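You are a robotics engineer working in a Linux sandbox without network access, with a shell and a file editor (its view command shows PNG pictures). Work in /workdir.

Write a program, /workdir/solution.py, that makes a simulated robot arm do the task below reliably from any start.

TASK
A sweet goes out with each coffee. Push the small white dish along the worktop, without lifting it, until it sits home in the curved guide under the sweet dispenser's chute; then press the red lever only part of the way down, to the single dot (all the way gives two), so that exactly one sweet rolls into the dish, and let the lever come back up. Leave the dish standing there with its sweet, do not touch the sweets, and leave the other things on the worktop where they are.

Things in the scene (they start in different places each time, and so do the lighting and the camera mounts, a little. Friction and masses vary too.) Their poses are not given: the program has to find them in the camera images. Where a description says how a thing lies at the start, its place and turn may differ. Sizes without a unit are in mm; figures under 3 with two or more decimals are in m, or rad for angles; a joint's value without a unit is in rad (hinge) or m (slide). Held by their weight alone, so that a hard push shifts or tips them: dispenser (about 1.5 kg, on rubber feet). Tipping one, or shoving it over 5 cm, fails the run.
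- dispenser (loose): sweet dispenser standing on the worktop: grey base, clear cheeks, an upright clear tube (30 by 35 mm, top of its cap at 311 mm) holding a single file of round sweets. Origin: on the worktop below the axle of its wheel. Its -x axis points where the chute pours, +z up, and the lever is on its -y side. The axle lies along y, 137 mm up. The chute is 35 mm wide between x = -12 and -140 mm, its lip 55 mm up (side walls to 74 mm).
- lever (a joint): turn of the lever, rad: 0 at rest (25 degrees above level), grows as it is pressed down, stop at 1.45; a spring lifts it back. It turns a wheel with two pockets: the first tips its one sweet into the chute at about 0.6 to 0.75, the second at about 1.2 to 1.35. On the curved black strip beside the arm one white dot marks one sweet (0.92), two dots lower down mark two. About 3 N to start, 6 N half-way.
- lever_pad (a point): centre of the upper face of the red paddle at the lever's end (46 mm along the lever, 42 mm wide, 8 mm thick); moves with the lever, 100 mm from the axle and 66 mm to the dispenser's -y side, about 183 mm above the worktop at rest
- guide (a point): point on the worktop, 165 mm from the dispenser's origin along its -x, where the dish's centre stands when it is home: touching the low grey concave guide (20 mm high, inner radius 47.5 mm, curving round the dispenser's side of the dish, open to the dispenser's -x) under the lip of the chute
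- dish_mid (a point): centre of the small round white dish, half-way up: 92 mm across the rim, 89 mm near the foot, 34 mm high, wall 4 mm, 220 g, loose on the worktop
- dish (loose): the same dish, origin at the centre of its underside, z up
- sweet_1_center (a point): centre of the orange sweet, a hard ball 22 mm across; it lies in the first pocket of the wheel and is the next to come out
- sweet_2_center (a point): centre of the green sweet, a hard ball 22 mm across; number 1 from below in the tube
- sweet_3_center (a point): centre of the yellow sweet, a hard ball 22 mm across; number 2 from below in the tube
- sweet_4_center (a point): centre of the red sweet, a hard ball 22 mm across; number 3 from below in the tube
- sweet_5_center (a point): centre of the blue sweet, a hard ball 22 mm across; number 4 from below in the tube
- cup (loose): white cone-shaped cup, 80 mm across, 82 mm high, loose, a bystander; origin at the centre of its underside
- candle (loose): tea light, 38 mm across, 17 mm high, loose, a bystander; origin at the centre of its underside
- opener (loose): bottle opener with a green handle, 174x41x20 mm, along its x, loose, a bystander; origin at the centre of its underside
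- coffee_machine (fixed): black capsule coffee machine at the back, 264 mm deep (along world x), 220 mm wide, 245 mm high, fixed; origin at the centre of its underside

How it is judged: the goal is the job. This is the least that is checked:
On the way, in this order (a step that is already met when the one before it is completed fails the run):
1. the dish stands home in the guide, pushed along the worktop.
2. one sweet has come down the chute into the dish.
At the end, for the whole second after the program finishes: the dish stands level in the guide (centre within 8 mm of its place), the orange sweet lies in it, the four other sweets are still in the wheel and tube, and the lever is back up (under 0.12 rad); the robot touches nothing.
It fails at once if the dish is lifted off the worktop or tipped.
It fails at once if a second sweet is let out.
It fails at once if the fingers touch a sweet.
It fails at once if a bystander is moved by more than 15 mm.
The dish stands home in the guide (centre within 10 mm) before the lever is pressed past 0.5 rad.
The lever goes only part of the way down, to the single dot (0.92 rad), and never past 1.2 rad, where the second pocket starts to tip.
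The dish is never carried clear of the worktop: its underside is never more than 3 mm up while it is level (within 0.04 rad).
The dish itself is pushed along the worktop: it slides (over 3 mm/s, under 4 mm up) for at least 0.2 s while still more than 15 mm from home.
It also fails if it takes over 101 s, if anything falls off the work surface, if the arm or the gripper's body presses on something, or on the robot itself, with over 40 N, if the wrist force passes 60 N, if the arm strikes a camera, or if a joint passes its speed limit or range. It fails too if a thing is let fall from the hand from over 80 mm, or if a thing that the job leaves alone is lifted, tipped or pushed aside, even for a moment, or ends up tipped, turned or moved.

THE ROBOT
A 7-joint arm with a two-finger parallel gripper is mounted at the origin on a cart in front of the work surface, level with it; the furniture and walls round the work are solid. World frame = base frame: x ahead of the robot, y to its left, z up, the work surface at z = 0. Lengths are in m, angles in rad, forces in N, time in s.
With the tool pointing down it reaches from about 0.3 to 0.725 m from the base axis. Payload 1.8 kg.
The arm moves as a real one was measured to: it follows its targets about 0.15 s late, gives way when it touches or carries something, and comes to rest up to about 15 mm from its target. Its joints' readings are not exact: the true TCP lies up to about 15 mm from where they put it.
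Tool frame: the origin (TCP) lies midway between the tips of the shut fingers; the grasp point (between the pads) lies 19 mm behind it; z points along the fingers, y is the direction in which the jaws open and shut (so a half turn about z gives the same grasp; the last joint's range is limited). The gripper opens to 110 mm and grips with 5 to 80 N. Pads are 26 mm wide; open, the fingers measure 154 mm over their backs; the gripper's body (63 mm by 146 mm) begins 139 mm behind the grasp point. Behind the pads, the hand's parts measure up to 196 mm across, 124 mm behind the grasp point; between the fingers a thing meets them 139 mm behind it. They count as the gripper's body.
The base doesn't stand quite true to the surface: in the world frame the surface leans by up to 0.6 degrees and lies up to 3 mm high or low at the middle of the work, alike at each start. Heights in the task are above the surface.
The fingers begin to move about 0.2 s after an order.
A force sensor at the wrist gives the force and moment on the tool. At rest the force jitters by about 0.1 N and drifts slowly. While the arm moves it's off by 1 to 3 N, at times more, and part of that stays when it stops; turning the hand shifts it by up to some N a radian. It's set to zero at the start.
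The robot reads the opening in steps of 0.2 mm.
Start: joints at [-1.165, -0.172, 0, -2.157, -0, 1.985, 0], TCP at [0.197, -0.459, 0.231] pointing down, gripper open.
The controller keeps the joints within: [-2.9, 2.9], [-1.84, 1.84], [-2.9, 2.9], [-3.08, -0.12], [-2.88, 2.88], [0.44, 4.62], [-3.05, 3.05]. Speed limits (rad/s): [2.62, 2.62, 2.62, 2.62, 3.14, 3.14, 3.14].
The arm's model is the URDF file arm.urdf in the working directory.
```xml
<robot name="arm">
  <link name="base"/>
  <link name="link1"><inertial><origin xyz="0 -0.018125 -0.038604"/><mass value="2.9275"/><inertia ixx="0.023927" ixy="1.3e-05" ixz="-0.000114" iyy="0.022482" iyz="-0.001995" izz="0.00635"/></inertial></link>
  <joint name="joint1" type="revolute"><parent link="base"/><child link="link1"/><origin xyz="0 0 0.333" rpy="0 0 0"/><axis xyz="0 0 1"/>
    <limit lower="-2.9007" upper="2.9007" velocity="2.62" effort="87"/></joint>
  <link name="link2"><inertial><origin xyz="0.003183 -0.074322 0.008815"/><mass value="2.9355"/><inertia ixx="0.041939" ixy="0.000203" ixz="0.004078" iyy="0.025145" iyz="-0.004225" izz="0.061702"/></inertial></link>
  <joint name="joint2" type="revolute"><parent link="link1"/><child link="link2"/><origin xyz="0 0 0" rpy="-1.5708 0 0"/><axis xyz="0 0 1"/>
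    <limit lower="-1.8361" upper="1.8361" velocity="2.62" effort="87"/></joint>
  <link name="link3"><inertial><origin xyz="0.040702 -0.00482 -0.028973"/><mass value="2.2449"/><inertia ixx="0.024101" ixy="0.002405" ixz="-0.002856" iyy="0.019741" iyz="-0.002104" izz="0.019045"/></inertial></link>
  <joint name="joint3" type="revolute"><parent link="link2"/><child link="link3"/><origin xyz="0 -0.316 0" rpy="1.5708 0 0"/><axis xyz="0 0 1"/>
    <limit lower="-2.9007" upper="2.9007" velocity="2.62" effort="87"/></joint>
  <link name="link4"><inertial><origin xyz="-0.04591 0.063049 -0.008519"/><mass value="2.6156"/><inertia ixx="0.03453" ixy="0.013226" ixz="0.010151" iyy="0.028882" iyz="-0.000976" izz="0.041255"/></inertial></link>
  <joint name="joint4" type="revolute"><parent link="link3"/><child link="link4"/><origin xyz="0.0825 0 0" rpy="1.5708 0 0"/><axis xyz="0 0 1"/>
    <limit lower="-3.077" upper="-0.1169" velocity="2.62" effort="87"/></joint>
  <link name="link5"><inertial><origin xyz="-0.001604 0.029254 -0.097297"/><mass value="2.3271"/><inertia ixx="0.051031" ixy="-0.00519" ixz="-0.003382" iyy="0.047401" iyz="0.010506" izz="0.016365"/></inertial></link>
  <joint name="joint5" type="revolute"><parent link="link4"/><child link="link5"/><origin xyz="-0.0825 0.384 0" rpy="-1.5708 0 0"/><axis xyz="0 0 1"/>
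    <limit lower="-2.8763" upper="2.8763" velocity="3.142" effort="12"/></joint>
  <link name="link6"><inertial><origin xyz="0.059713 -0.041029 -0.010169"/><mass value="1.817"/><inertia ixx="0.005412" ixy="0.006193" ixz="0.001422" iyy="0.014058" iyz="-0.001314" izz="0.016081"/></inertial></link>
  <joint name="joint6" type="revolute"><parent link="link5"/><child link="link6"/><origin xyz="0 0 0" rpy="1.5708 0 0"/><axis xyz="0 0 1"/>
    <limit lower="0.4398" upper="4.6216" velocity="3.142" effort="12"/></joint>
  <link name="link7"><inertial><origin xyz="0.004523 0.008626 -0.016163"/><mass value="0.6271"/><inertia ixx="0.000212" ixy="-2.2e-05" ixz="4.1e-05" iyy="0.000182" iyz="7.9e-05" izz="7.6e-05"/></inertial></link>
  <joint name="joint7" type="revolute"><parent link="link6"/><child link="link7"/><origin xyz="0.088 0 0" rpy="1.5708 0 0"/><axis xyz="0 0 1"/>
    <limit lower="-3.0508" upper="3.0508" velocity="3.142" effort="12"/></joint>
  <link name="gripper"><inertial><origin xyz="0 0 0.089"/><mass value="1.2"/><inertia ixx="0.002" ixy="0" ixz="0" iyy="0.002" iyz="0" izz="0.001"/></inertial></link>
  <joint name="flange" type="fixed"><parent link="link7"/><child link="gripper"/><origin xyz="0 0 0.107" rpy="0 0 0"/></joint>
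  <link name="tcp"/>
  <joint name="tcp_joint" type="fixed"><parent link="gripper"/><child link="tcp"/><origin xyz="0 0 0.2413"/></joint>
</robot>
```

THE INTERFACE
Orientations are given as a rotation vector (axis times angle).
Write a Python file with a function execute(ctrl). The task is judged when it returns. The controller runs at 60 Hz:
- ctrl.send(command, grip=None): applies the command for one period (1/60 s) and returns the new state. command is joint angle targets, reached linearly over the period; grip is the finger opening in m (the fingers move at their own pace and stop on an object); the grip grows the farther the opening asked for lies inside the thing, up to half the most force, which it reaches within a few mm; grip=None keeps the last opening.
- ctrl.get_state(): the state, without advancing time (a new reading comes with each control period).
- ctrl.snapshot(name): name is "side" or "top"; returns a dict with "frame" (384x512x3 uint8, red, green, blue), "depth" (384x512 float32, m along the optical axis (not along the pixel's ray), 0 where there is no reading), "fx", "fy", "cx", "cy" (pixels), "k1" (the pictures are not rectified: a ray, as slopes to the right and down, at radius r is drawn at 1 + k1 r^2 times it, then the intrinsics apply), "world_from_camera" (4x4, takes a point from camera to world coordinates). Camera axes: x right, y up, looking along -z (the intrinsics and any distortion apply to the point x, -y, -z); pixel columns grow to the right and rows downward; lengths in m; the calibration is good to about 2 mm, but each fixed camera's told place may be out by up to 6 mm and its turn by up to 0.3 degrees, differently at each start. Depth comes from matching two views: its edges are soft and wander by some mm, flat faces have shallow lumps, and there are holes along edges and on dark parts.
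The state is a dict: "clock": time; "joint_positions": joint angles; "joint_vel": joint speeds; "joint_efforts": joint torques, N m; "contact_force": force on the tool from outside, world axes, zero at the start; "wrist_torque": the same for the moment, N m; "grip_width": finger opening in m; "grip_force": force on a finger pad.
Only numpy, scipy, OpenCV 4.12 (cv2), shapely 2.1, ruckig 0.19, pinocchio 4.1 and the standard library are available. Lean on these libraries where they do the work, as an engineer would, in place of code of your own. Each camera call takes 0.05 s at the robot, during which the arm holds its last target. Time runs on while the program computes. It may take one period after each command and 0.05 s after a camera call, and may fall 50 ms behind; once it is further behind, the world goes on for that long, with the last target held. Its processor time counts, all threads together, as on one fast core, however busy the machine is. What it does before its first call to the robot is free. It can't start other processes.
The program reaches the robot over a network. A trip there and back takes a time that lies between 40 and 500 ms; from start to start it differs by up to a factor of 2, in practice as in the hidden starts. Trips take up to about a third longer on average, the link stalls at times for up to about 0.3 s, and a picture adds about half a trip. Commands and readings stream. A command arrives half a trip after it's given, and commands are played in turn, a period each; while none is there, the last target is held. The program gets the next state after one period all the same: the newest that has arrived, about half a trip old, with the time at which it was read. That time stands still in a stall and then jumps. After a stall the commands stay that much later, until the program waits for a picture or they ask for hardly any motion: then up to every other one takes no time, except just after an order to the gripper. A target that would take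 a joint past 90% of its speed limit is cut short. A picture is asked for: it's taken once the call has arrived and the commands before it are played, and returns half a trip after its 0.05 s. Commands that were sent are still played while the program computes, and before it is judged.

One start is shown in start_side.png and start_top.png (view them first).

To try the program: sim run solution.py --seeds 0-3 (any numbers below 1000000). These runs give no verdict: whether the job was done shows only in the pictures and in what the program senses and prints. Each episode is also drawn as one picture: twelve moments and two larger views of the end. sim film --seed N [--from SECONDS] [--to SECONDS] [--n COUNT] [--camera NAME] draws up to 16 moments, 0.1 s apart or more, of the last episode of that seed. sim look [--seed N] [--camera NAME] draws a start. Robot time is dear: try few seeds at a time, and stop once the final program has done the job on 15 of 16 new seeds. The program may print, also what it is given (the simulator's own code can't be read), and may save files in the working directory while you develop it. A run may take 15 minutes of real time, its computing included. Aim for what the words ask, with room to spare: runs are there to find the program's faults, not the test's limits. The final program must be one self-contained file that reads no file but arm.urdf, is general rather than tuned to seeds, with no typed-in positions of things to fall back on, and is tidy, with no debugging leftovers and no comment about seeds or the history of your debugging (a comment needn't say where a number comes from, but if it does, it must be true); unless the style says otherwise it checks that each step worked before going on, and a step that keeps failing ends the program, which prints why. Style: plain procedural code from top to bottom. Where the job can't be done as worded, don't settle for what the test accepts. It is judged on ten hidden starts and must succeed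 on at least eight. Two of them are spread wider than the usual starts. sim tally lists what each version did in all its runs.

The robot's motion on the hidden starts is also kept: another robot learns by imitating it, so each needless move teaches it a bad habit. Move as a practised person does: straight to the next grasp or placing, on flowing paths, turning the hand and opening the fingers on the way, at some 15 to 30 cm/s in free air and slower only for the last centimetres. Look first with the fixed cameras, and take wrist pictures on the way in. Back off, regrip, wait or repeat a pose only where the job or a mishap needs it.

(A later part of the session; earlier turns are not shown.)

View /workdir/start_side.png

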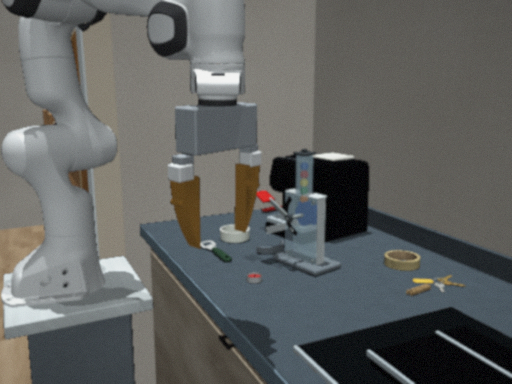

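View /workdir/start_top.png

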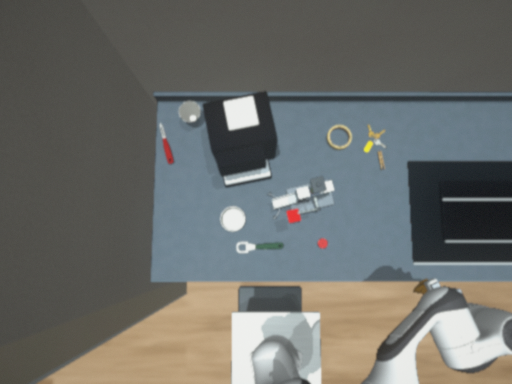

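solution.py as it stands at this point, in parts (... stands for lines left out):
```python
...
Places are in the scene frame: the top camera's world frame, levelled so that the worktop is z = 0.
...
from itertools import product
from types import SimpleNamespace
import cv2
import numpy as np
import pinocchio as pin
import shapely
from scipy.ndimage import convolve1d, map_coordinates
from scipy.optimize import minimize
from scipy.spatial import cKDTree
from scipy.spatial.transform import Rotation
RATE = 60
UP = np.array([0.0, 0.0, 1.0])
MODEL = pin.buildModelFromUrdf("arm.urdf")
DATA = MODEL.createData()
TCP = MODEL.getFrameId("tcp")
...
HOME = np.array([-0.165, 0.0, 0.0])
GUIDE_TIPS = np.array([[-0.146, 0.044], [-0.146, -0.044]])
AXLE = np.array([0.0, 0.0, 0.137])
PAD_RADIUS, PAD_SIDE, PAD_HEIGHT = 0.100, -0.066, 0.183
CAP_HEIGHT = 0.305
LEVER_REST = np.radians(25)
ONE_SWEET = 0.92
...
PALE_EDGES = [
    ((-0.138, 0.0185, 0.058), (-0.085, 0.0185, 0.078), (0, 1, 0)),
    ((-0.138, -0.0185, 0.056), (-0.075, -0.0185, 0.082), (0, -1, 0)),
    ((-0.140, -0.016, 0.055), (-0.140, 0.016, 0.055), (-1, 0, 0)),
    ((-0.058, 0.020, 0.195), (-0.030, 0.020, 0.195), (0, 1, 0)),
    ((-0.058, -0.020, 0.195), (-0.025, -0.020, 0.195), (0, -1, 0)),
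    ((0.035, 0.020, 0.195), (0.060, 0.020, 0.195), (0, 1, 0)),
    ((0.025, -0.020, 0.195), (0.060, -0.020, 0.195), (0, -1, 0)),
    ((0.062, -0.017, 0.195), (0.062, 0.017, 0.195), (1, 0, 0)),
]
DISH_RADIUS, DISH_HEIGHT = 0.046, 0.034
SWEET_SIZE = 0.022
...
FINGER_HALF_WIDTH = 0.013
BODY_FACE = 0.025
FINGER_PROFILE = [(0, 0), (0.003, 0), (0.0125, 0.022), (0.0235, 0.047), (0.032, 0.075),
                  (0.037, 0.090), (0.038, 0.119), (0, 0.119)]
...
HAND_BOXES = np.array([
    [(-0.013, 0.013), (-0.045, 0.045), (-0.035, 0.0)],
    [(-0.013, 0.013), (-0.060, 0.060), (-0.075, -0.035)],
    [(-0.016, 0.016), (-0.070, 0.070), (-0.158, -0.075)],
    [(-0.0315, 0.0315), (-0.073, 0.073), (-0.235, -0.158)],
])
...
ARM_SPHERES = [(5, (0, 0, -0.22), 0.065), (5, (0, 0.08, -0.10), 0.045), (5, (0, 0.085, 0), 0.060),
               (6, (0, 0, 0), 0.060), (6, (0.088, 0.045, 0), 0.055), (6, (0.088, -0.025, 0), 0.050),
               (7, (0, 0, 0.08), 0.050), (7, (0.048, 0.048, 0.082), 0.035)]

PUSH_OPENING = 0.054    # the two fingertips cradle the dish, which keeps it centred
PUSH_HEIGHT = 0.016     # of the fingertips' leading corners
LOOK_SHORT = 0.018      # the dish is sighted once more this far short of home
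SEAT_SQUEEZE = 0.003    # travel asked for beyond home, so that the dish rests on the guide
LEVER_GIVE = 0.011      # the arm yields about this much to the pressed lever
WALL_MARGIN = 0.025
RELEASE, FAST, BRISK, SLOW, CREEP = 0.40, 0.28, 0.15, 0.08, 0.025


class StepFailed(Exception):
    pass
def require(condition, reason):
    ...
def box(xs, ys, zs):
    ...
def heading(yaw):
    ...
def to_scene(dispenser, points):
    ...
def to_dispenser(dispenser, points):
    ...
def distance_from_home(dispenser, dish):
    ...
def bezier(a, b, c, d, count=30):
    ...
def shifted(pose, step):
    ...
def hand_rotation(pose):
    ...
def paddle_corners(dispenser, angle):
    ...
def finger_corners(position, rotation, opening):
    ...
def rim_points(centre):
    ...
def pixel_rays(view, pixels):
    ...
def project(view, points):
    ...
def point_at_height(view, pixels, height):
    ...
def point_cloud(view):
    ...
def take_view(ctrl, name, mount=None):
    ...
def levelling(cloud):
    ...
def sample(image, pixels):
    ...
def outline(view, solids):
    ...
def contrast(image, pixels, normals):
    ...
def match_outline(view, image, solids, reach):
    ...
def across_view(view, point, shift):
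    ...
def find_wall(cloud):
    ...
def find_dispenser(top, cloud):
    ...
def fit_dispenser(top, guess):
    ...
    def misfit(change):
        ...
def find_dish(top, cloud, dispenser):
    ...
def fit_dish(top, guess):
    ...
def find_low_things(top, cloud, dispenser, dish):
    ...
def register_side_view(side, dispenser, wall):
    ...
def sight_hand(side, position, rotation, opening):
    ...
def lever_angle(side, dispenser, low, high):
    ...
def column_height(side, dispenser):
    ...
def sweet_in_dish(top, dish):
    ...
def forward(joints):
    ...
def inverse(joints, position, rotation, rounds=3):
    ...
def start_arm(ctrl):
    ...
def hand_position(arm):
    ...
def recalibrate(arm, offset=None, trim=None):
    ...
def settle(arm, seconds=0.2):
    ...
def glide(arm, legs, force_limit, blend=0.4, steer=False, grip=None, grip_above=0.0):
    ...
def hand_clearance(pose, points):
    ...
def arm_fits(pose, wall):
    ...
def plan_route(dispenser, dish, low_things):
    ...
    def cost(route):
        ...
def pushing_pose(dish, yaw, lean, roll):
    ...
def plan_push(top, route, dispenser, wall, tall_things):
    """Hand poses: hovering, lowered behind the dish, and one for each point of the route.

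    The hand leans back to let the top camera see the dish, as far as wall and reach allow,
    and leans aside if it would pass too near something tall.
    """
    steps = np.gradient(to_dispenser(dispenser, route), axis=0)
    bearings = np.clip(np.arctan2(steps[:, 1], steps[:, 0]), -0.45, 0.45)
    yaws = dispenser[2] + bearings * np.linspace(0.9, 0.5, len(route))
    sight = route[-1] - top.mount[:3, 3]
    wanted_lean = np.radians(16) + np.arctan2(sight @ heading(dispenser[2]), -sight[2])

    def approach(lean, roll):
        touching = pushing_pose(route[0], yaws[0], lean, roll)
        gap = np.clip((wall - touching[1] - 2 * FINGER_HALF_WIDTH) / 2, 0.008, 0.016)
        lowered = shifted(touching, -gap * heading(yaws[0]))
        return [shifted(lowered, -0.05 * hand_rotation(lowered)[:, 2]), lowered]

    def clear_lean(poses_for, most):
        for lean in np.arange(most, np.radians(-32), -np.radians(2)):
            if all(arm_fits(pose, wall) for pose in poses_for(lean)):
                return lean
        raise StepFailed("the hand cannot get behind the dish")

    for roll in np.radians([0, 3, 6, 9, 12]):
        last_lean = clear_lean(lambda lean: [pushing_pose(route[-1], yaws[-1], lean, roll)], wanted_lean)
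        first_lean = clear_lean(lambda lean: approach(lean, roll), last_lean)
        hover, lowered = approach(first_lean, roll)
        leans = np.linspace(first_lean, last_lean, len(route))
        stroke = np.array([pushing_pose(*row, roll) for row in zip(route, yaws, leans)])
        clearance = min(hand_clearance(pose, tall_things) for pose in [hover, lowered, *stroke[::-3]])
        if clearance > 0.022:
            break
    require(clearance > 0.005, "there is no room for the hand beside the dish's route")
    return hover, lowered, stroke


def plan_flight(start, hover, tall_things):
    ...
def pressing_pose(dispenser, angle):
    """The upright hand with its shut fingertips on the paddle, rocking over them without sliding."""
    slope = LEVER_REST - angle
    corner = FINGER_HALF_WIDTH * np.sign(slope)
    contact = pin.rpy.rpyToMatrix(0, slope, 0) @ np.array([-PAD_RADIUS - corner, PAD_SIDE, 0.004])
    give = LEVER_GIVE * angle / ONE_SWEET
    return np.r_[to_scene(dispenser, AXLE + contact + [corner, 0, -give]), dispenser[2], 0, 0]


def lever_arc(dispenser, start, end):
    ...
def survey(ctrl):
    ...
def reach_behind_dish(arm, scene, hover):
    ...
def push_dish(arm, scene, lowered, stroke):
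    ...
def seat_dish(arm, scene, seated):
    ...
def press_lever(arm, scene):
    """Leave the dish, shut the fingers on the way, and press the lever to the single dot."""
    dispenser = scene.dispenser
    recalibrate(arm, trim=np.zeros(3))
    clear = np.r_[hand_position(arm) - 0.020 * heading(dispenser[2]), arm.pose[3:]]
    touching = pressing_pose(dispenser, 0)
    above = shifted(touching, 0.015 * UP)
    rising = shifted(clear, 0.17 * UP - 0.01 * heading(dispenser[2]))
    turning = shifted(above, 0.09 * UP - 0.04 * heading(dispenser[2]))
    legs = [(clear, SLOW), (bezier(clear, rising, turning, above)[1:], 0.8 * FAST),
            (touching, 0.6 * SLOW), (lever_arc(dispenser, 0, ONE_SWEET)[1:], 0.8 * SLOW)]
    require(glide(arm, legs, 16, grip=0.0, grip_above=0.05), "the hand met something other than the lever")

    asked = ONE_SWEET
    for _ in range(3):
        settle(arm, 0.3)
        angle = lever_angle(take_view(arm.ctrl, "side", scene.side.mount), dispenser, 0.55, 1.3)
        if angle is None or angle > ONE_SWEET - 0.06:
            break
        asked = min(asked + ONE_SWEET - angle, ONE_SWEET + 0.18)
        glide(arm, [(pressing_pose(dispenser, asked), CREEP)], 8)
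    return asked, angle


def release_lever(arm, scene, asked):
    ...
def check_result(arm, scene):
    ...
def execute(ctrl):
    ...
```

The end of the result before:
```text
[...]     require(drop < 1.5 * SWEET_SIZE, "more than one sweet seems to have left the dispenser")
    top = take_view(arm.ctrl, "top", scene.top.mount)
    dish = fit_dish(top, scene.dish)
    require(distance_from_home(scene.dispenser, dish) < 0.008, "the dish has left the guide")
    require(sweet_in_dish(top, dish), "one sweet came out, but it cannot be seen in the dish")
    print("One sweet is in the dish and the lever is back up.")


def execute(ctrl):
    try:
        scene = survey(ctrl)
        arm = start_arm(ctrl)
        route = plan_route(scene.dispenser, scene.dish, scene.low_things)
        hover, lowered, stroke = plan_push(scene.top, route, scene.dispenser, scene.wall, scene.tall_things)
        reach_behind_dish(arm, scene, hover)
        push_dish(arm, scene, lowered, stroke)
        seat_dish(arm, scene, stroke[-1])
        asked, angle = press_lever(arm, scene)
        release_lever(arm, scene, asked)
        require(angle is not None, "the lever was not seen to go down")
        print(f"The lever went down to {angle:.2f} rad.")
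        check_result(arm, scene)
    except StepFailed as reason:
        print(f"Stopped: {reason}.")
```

```bash
cd /workdir; python - <<'E'
s=open('solution.py').read()
def rep(a,b):
    global s
    assert s.count(a)==1,a
    s=s.replace(a,b)
rep("on the paddle, rocking over them without sliding.","on the paddle, which rocks under them without sliding.")
rep("LEVER_GIVE = 0.011","BACK_OFF = 0.020        # the fingers leave the seated dish by this much before they rise\nLEVER_GIVE = 0.011")
rep("hand_position(arm) - 0.020 * heading","hand_position(arm) - BACK_OFF * heading")
rep('''    for roll in np.radians([0, 3, 6, 9, 12]):
        last_lean = clear_lean(lambda lean: [pushing_pose(route[-1], yaws[-1], lean, roll)], wanted_lean)
''','''    leaving = route[-1] - BACK_OFF * heading(dispenser[2])
    for roll in np.radians([0, 3, 6, 9, 12]):
        last_lean = clear_lean(lambda lean: [pushing_pose(leaving, yaws[-1], lean, roll)], wanted_lean)
''')
open('solution.py','w').write(s)
E
python dev/wide.py; sim run solution.py --seeds 1000-1007
```

```text
234 0 0.02502332777175631
seed 1000: ran (19.28 s, 0.12 s of it while the program computed)
  peaks (forces smoothed over 0.04 s; joint_speed as a share of its limit): {'wrist_N': 7.57, 'joint_speed': 0.36}
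  printed:
    The dish is home, 1.5 mm from its place.
    The lever went down to 0.92 rad.
    One sweet is in the dish and the lever is back up.
seed 1001: ran (19.14 s, 0.06 s of it while the program computed)
  peaks (forces smoothed over 0.04 s; joint_speed as a share of its limit): {'wrist_N': 7.21, 'joint_speed': 0.44}
  printed:
    The dish is home, 0.5 mm from its place.
    The lever went down to 0.96 rad.
    One sweet is in the dish and the lever is back up.
seed 1002: ran (19.8 s, 0.07 s of it while the program computed)
  peaks (forces smoothed over 0.04 s; joint_speed as a share of its limit): {'wrist_N': 7.62, 'joint_speed': 0.38}
  printed:
    The dish is home, 0.5 mm from its place.
    The lever went down to 0.96 rad.
    One sweet is in the dish and the lever is back up.
seed 1003: ran (18.71 s, 0.07 s of it while the program computed)
  peaks (forces smoothed over 0.04 s; joint_speed as a share of its limit): {'wrist_N': 7.17, 'joint_speed': 0.38}
  printed:
    The dish is home, 0.3 mm from its place.
    The lever went down to 0.97 rad.
    One sweet is in the dish and the lever is back up.
seed 1004: ran (20.37 s, 0.07 s of it while the program computed)
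  peaks (forces smoothed over 0.04 s; joint_speed as a share of its limit): {'wrist_N': 7.48, 'joint_speed': 0.36}
  printed:
    The dish is home, 1.0 mm from its place.
    The lever went down to 0.95 rad.
    One sweet is in the dish and the lever is back up.
seed 1005: ran (19.29 s, 0.1 s of it while the program computed)
  peaks (forces smoothed over 0.04 s; joint_speed as a share of its limit): {'wrist_N': 7.18, 'joint_speed': 0.39}
  printed:
    The dish is home, 1.9 mm from its place.
    The lever went down to 0.93 rad.
    One sweet is in the dish and the lever is back up.
seed 1006: ran (18.11 s, 0.05 s of it while the program computed)
  peaks (forces smoothed over 0.04 s; joint_speed as a share of its limit): {'wrist_N': 7.29, 'joint_speed': 0.37}
  printed:
    The dish is home, 1.7 mm from its place.
    The lever went down to 0.94 rad.
    One sweet is in the dish and the lever is back up.
seed 1007: ran (19.23 s, 0.11 s of it while the program computed)
  peaks (forces smoothed over 0.04 s; joint_speed as a share of its limit): {'wrist_N': 7.47, 'joint_speed': 0.39}
  printed:
    The dish is home, 1.6 mm from its place.
    The lever went down to 0.95 rad.
    One sweet is in the dish and the lever is back up.
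seed 1000 drawn, picture: /workdir/pics/film_51_1000.png
seed 1001 drawn, picture: /workdir/pics/film_51_1001.png
seed 1002 drawn, picture: /workdir/pics/film_51_1002.png
seed 1003 drawn, picture: /workdir/pics/film_51_1003.png
seed 1004 drawn, picture: /workdir/pics/film_51_1004.png
seed 1005 drawn, picture: /workdir/pics/film_51_1005.png
seed 1006 drawn, picture: /workdir/pics/film_51_1006.png
seed 1007 drawn, picture: /workdir/pics/film_51_1007.png
8 run
```

```bash
cd /workdir; sim run solution.py --seeds 1008-1015 | grep -v -e drawn -e printed; cat > dev/ends.py <<'E'
import glob,cv2,numpy as np,subprocess
for half in(0,1):
    ims=[]
    for s in range(1000+8*half,1008+8*half):
        im=cv2.imread(glob.glob(f'pics/film_*_{s}.png')[0])
        st=cv2.resize(cv2.imread(subprocess.check_output(['sim','look','--seed',str(s),'--camera','top'],text=True).split()[1]),(600,450))
        a=cv2.resize(st[130:330,170:420],None,fx=1.5,fy=1.5);b=cv2.resize(im[675+130:675+330,170:420],None,fx=1.5,fy=1.5);c=cv2.resize(im[675+150:675+350,790:950],None,fx=1.5,fy=1.5)
        cv2.putText(a,str(s),(5,20),0,.7,(0,255,255),2);ims.append(np.hstack([a,b,c]))
    cv2.imwrite('pics/%s.png'%'ab'[half],np.vstack([np.hstack(ims[i:i+2]) for i in range(0,8,2)]))
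E
python dev/ends.py
```

View /workdir/pics/a.png

View /workdir/pics/b.png

```text
seed 1008: ran (20.07 s, 0.07 s of it while the program computed)
  peaks (forces smoothed over 0.04 s; joint_speed as a share of its limit): {'wrist_N': 7.07, 'joint_speed': 0.38}
    The dish is home, 2.6 mm from its place.
    The lever went down to 0.92 rad.
    One sweet is in the dish and the lever is back up.
seed 1009: ran (18.93 s, 0.07 s of it while the program computed)
  peaks (forces smoothed over 0.04 s; joint_speed as a share of its limit): {'wrist_N': 7.61, 'joint_speed': 0.38}
    The dish is home, 3.4 mm from its place.
    The lever went down to 0.96 rad.
    One sweet is in the dish and the lever is back up.
seed 1010: ran (21.37 s, 0.07 s of it while the program computed)
  peaks (forces smoothed over 0.04 s; joint_speed as a share of its limit): {'wrist_N': 7.24, 'joint_speed': 0.37}
    The dish is home, 2.0 mm from its place.
    The lever went down to 0.93 rad.
    One sweet is in the dish and the lever is back up.
seed 1011: ran (19.52 s, 0.07 s of it while the program computed)
  peaks (forces smoothed over 0.04 s; joint_speed as a share of its limit): {'wrist_N': 7.81, 'joint_speed': 0.31}
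    The dish is home, 1.7 mm from its place.
    The lever went down to 0.95 rad.
    One sweet is in the dish and the lever is back up.
seed 1012: ran (18.44 s, 0.07 s of it while the program computed)
  peaks (forces smoothed over 0.04 s; joint_speed as a share of its limit): {'wrist_N': 7.23, 'joint_speed': 0.39}
    The dish is home, 1.2 mm from its place.
    The lever went down to 0.96 rad.
    One sweet is in the dish and the lever is back up.
seed 1013: ran (17.82 s, 0.07 s of it while the program computed)
  peaks (forces smoothed over 0.04 s; joint_speed as a share of its limit): {'wrist_N': 7.19, 'joint_speed': 0.41}
    The dish is home, 1.8 mm from its place.
    The lever went down to 0.93 rad.
    One sweet is in the dish and the lever is back up.
seed 1014: ran (18.57 s, 0.06 s of it while the program computed)
  peaks (forces smoothed over 0.04 s; joint_speed as a share of its limit): {'wrist_N': 7.35, 'joint_speed': 0.38}
    The dish is home, 0.5 mm from its place.
    The lever went down to 0.96 rad.
    One sweet is in the dish and the lever is back up.
seed 1015: ran (18.93 s, 0.06 s of it while the program computed)
  peaks (forces smoothed over 0.04 s; joint_speed as a share of its limit): {'wrist_N': 7.69, 'joint_speed': 0.36}
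    The dish is home, 1.1 mm from its place.
    The lever went down to 0.95 rad.
    One sweet is in the dish and the lever is back up.
8 run
```

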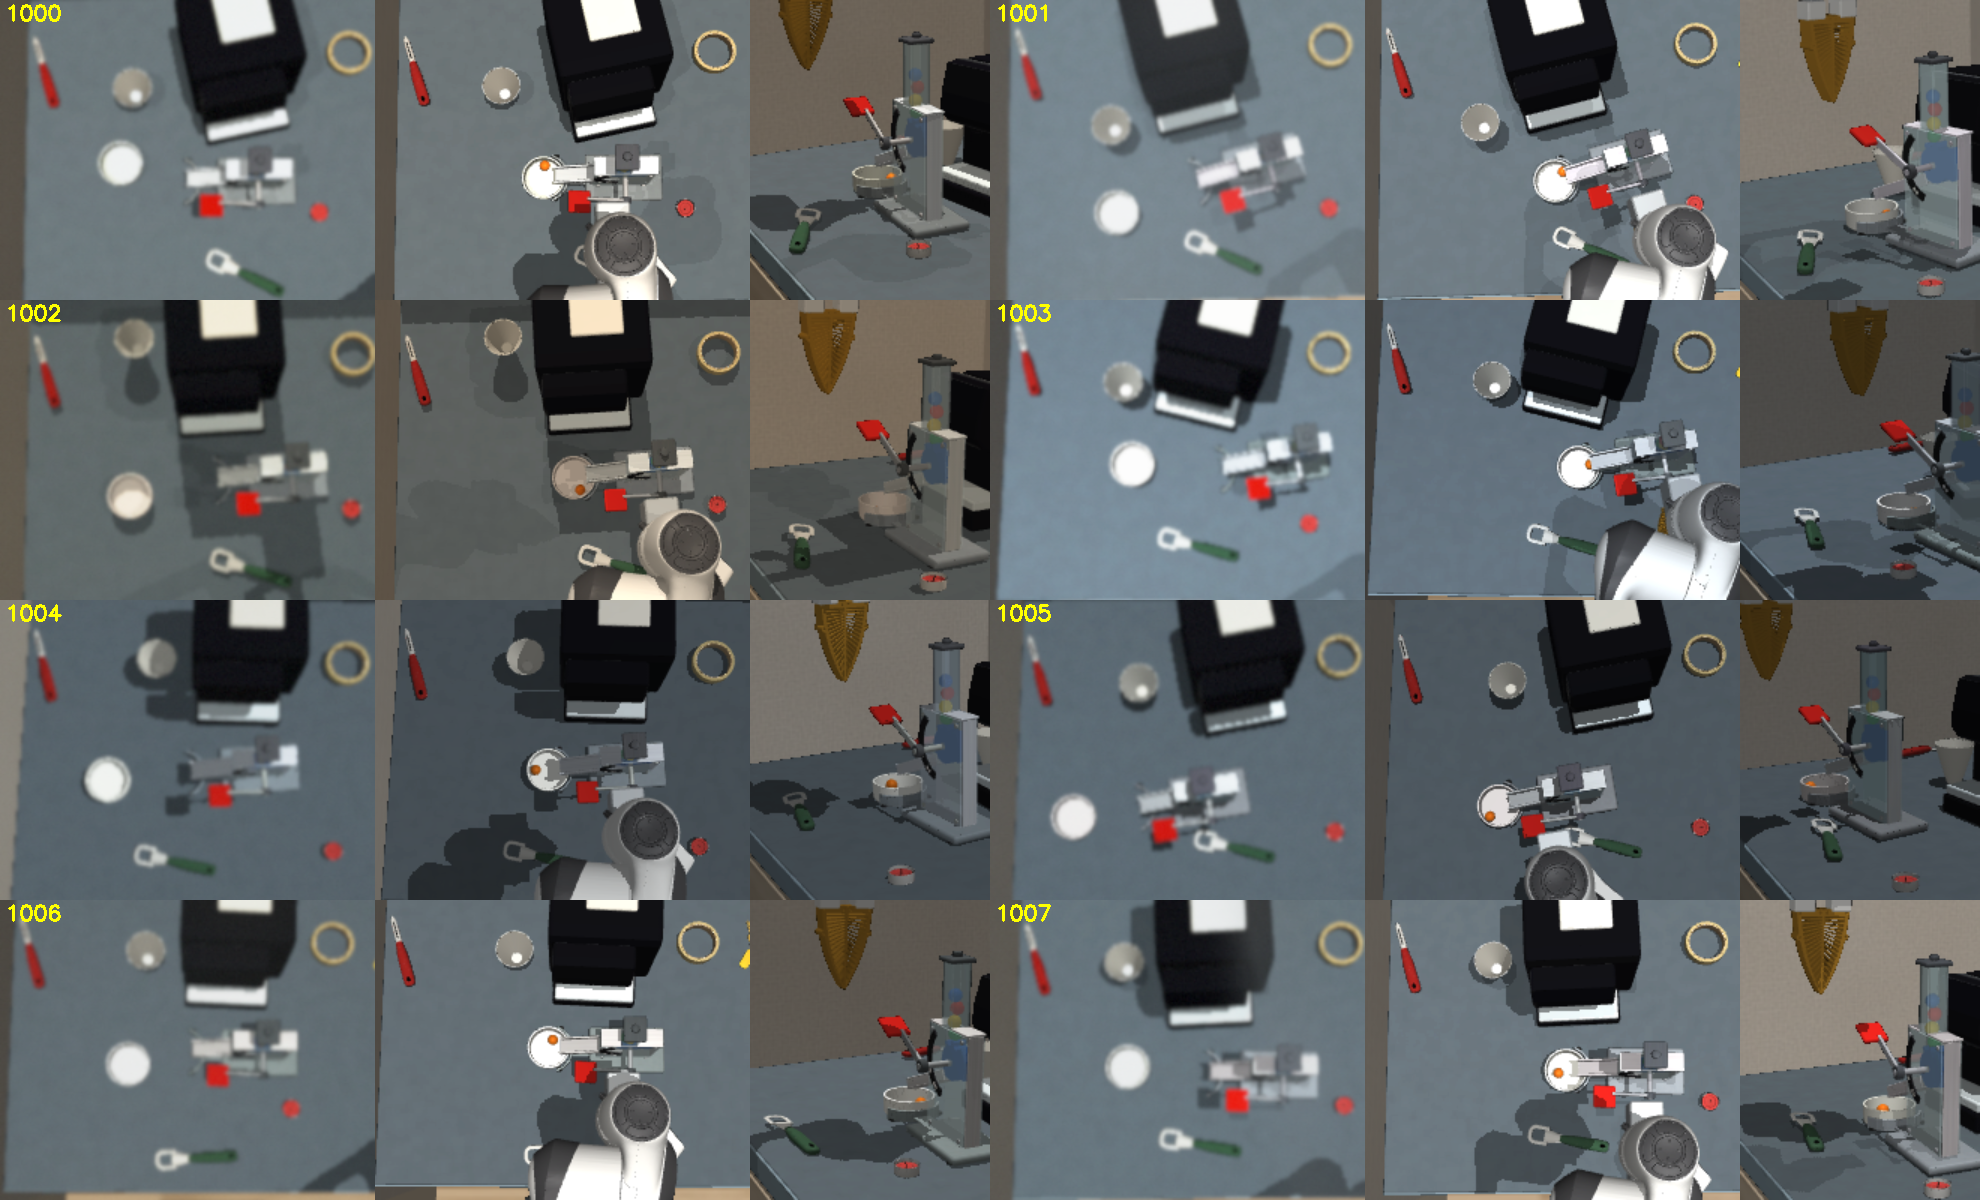

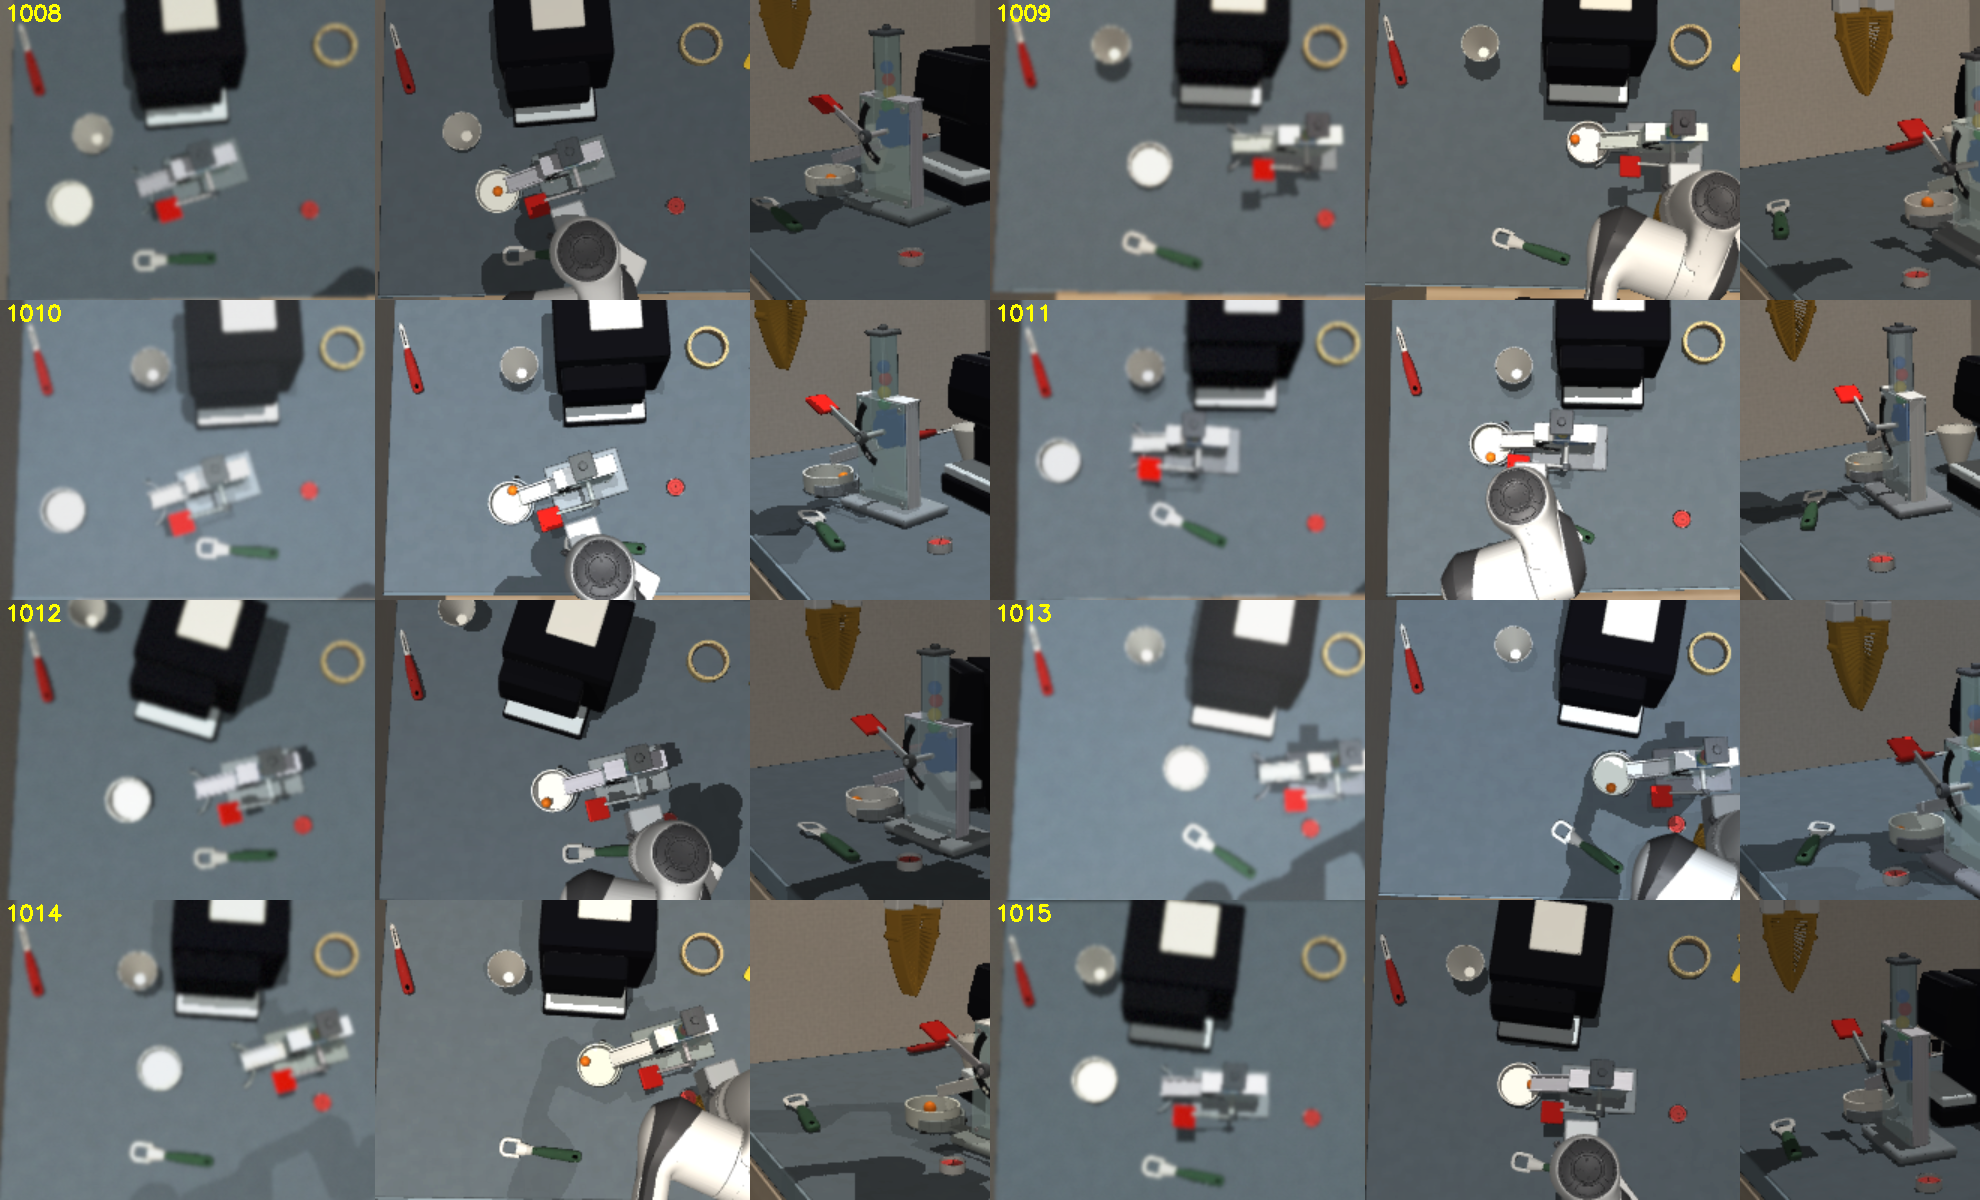

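```bash
cd /workdir; sim tally | tail -8; sed -n 1,85p solution.py; grep -n -i -E "seed|debug|pickle|open\(" solution.py; wc -l solution.py; rm -rf old data dev __pycache__
```

```text
version 7, dev/lev.py: 1 runs, on seeds 1; peak wrist force 8 N, highest fall 758 mm, largest shift of a thing to be left alone 0 mm
version 8, dev/lev.py: 2 runs, on seeds 1,72; peak wrist force 8 N, highest fall 882 mm, largest shift of a thing to be left alone 1 mm
version 9, dev/lev.py: 2 runs, on seeds 1,72; peak wrist force 8 N, highest fall 764 mm, largest shift of a thing to be left alone 1 mm
version 10, dev/lev.py: 2 runs, on seeds 1,72; peak wrist force 7 N, highest fall 851 mm, largest shift of a thing to be left alone 1 mm
version 11, dev/lev.py: 2 runs, on seeds 1,72; peak wrist force 7 N, highest fall 851 mm, largest shift of a thing to be left alone 1 mm
version 12, dev/logged.py: 4 runs, on seeds 9,51,70,72; peak wrist force 7 N, highest fall 92 mm, largest shift of a thing to be left alone 1 mm
version 13, dev/logged.py: 6 runs, on seeds 15,23,51,55,63,70; peak wrist force 8 N, highest fall 95 mm, largest shift of a thing to be left alone 1 mm
version 14, solution.py as it stands: 16 runs, on seeds 1000-1015; peak wrist force 8 N, highest fall 110 mm, largest shift of a thing to be left alone 0 mm
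"""Push the dish home under the sweet dispenser, then press the lever to the single dot.

Places are in the scene frame: the top camera's world frame, levelled so that the worktop is z = 0.
A dispenser pose is (x, y, yaw). A hand pose is (x, y, z, yaw, lean, roll): the TCP, the heading of
the tool's x axis, how far the hand leans back from that heading, and how far it leans to its right.
"""
from itertools import product
from types import SimpleNamespace

import cv2
import numpy as np
import pinocchio as pin
import shapely
from scipy.ndimage import convolve1d, map_coordinates
from scipy.optimize import minimize
from scipy.spatial import cKDTree
from scipy.spatial.transform import Rotation

RATE = 60
UP = np.array([0.0, 0.0, 1.0])
MODEL = pin.buildModelFromUrdf("arm.urdf")
DATA = MODEL.createData()
TCP = MODEL.getFrameId("tcp")

# The dispenser, in its own frame.
HOME = np.array([-0.165, 0.0, 0.0])
GUIDE_TIPS = np.array([[-0.146, 0.044], [-0.146, -0.044]])
AXLE = np.array([0.0, 0.0, 0.137])
PAD_RADIUS, PAD_SIDE, PAD_HEIGHT = 0.100, -0.066, 0.183
CAP_HEIGHT = 0.305
LEVER_REST = np.radians(25)
ONE_SWEET = 0.92
# Edges of the pale chute and housing: one end, the other end, outward direction.
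PALE_EDGES = [
    ((-0.138, 0.0185, 0.058), (-0.085, 0.0185, 0.078), (0, 1, 0)),
    ((-0.138, -0.0185, 0.056), (-0.075, -0.0185, 0.082), (0, -1, 0)),
    ((-0.140, -0.016, 0.055), (-0.140, 0.016, 0.055), (-1, 0, 0)),
    ((-0.058, 0.020, 0.195), (-0.030, 0.020, 0.195), (0, 1, 0)),
    ((-0.058, -0.020, 0.195), (-0.025, -0.020, 0.195), (0, -1, 0)),
    ((0.035, 0.020, 0.195), (0.060, 0.020, 0.195), (0, 1, 0)),
    ((0.025, -0.020, 0.195), (0.060, -0.020, 0.195), (0, -1, 0)),
    ((0.062, -0.017, 0.195), (0.062, 0.017, 0.195), (1, 0, 0)),
]
DISH_RADIUS, DISH_HEIGHT = 0.046, 0.034
SWEET_SIZE = 0.022

# The hand, in the tool frame. A finger's profile is (thickness, distance behind the tip).
FINGER_HALF_WIDTH = 0.013
BODY_FACE = 0.025
FINGER_PROFILE = [(0, 0), (0.003, 0), (0.0125, 0.022), (0.0235, 0.047), (0.032, 0.075),
                  (0.037, 0.090), (0.038, 0.119), (0, 0.119)]
# Boxes round the half-open fingers, their carriages and the body: (x range, y range, z range).
HAND_BOXES = np.array([
    [(-0.013, 0.013), (-0.045, 0.045), (-0.035, 0.0)],
    [(-0.013, 0.013), (-0.060, 0.060), (-0.075, -0.035)],
    [(-0.016, 0.016), (-0.070, 0.070), (-0.158, -0.075)],
    [(-0.0315, 0.0315), (-0.073, 0.073), (-0.235, -0.158)],
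])
# Spheres round the forearm and wrist: joint number, centre in that joint's frame, radius.
ARM_SPHERES = [(5, (0, 0, -0.22), 0.065), (5, (0, 0.08, -0.10), 0.045), (5, (0, 0.085, 0), 0.060),
               (6, (0, 0, 0), 0.060), (6, (0.088, 0.045, 0), 0.055), (6, (0.088, -0.025, 0), 0.050),
               (7, (0, 0, 0.08), 0.050), (7, (0.048, 0.048, 0.082), 0.035)]

PUSH_OPENING = 0.054    # the two fingertips cradle the dish, which keeps it centred
PUSH_HEIGHT = 0.016     # of the fingertips' leading corners
LOOK_SHORT = 0.018      # the dish is sighted once more this far short of home
SEAT_SQUEEZE = 0.003    # travel asked for beyond home, so that the dish rests on the guide
BACK_OFF = 0.020        # the fingers leave the seated dish by this much before they rise
LEVER_GIVE = 0.011      # the arm yields about this much to the pressed lever
WALL_MARGIN = 0.025
RELEASE, FAST, BRISK, SLOW, CREEP = 0.40, 0.28, 0.15, 0.08, 0.025


class StepFailed(Exception):
    pass


def require(condition, reason):
    if not condition:
        raise StepFailed(reason)


# ---------------------------------------------------------------- geometry

def box(xs, ys, zs):
692 solution.py
```

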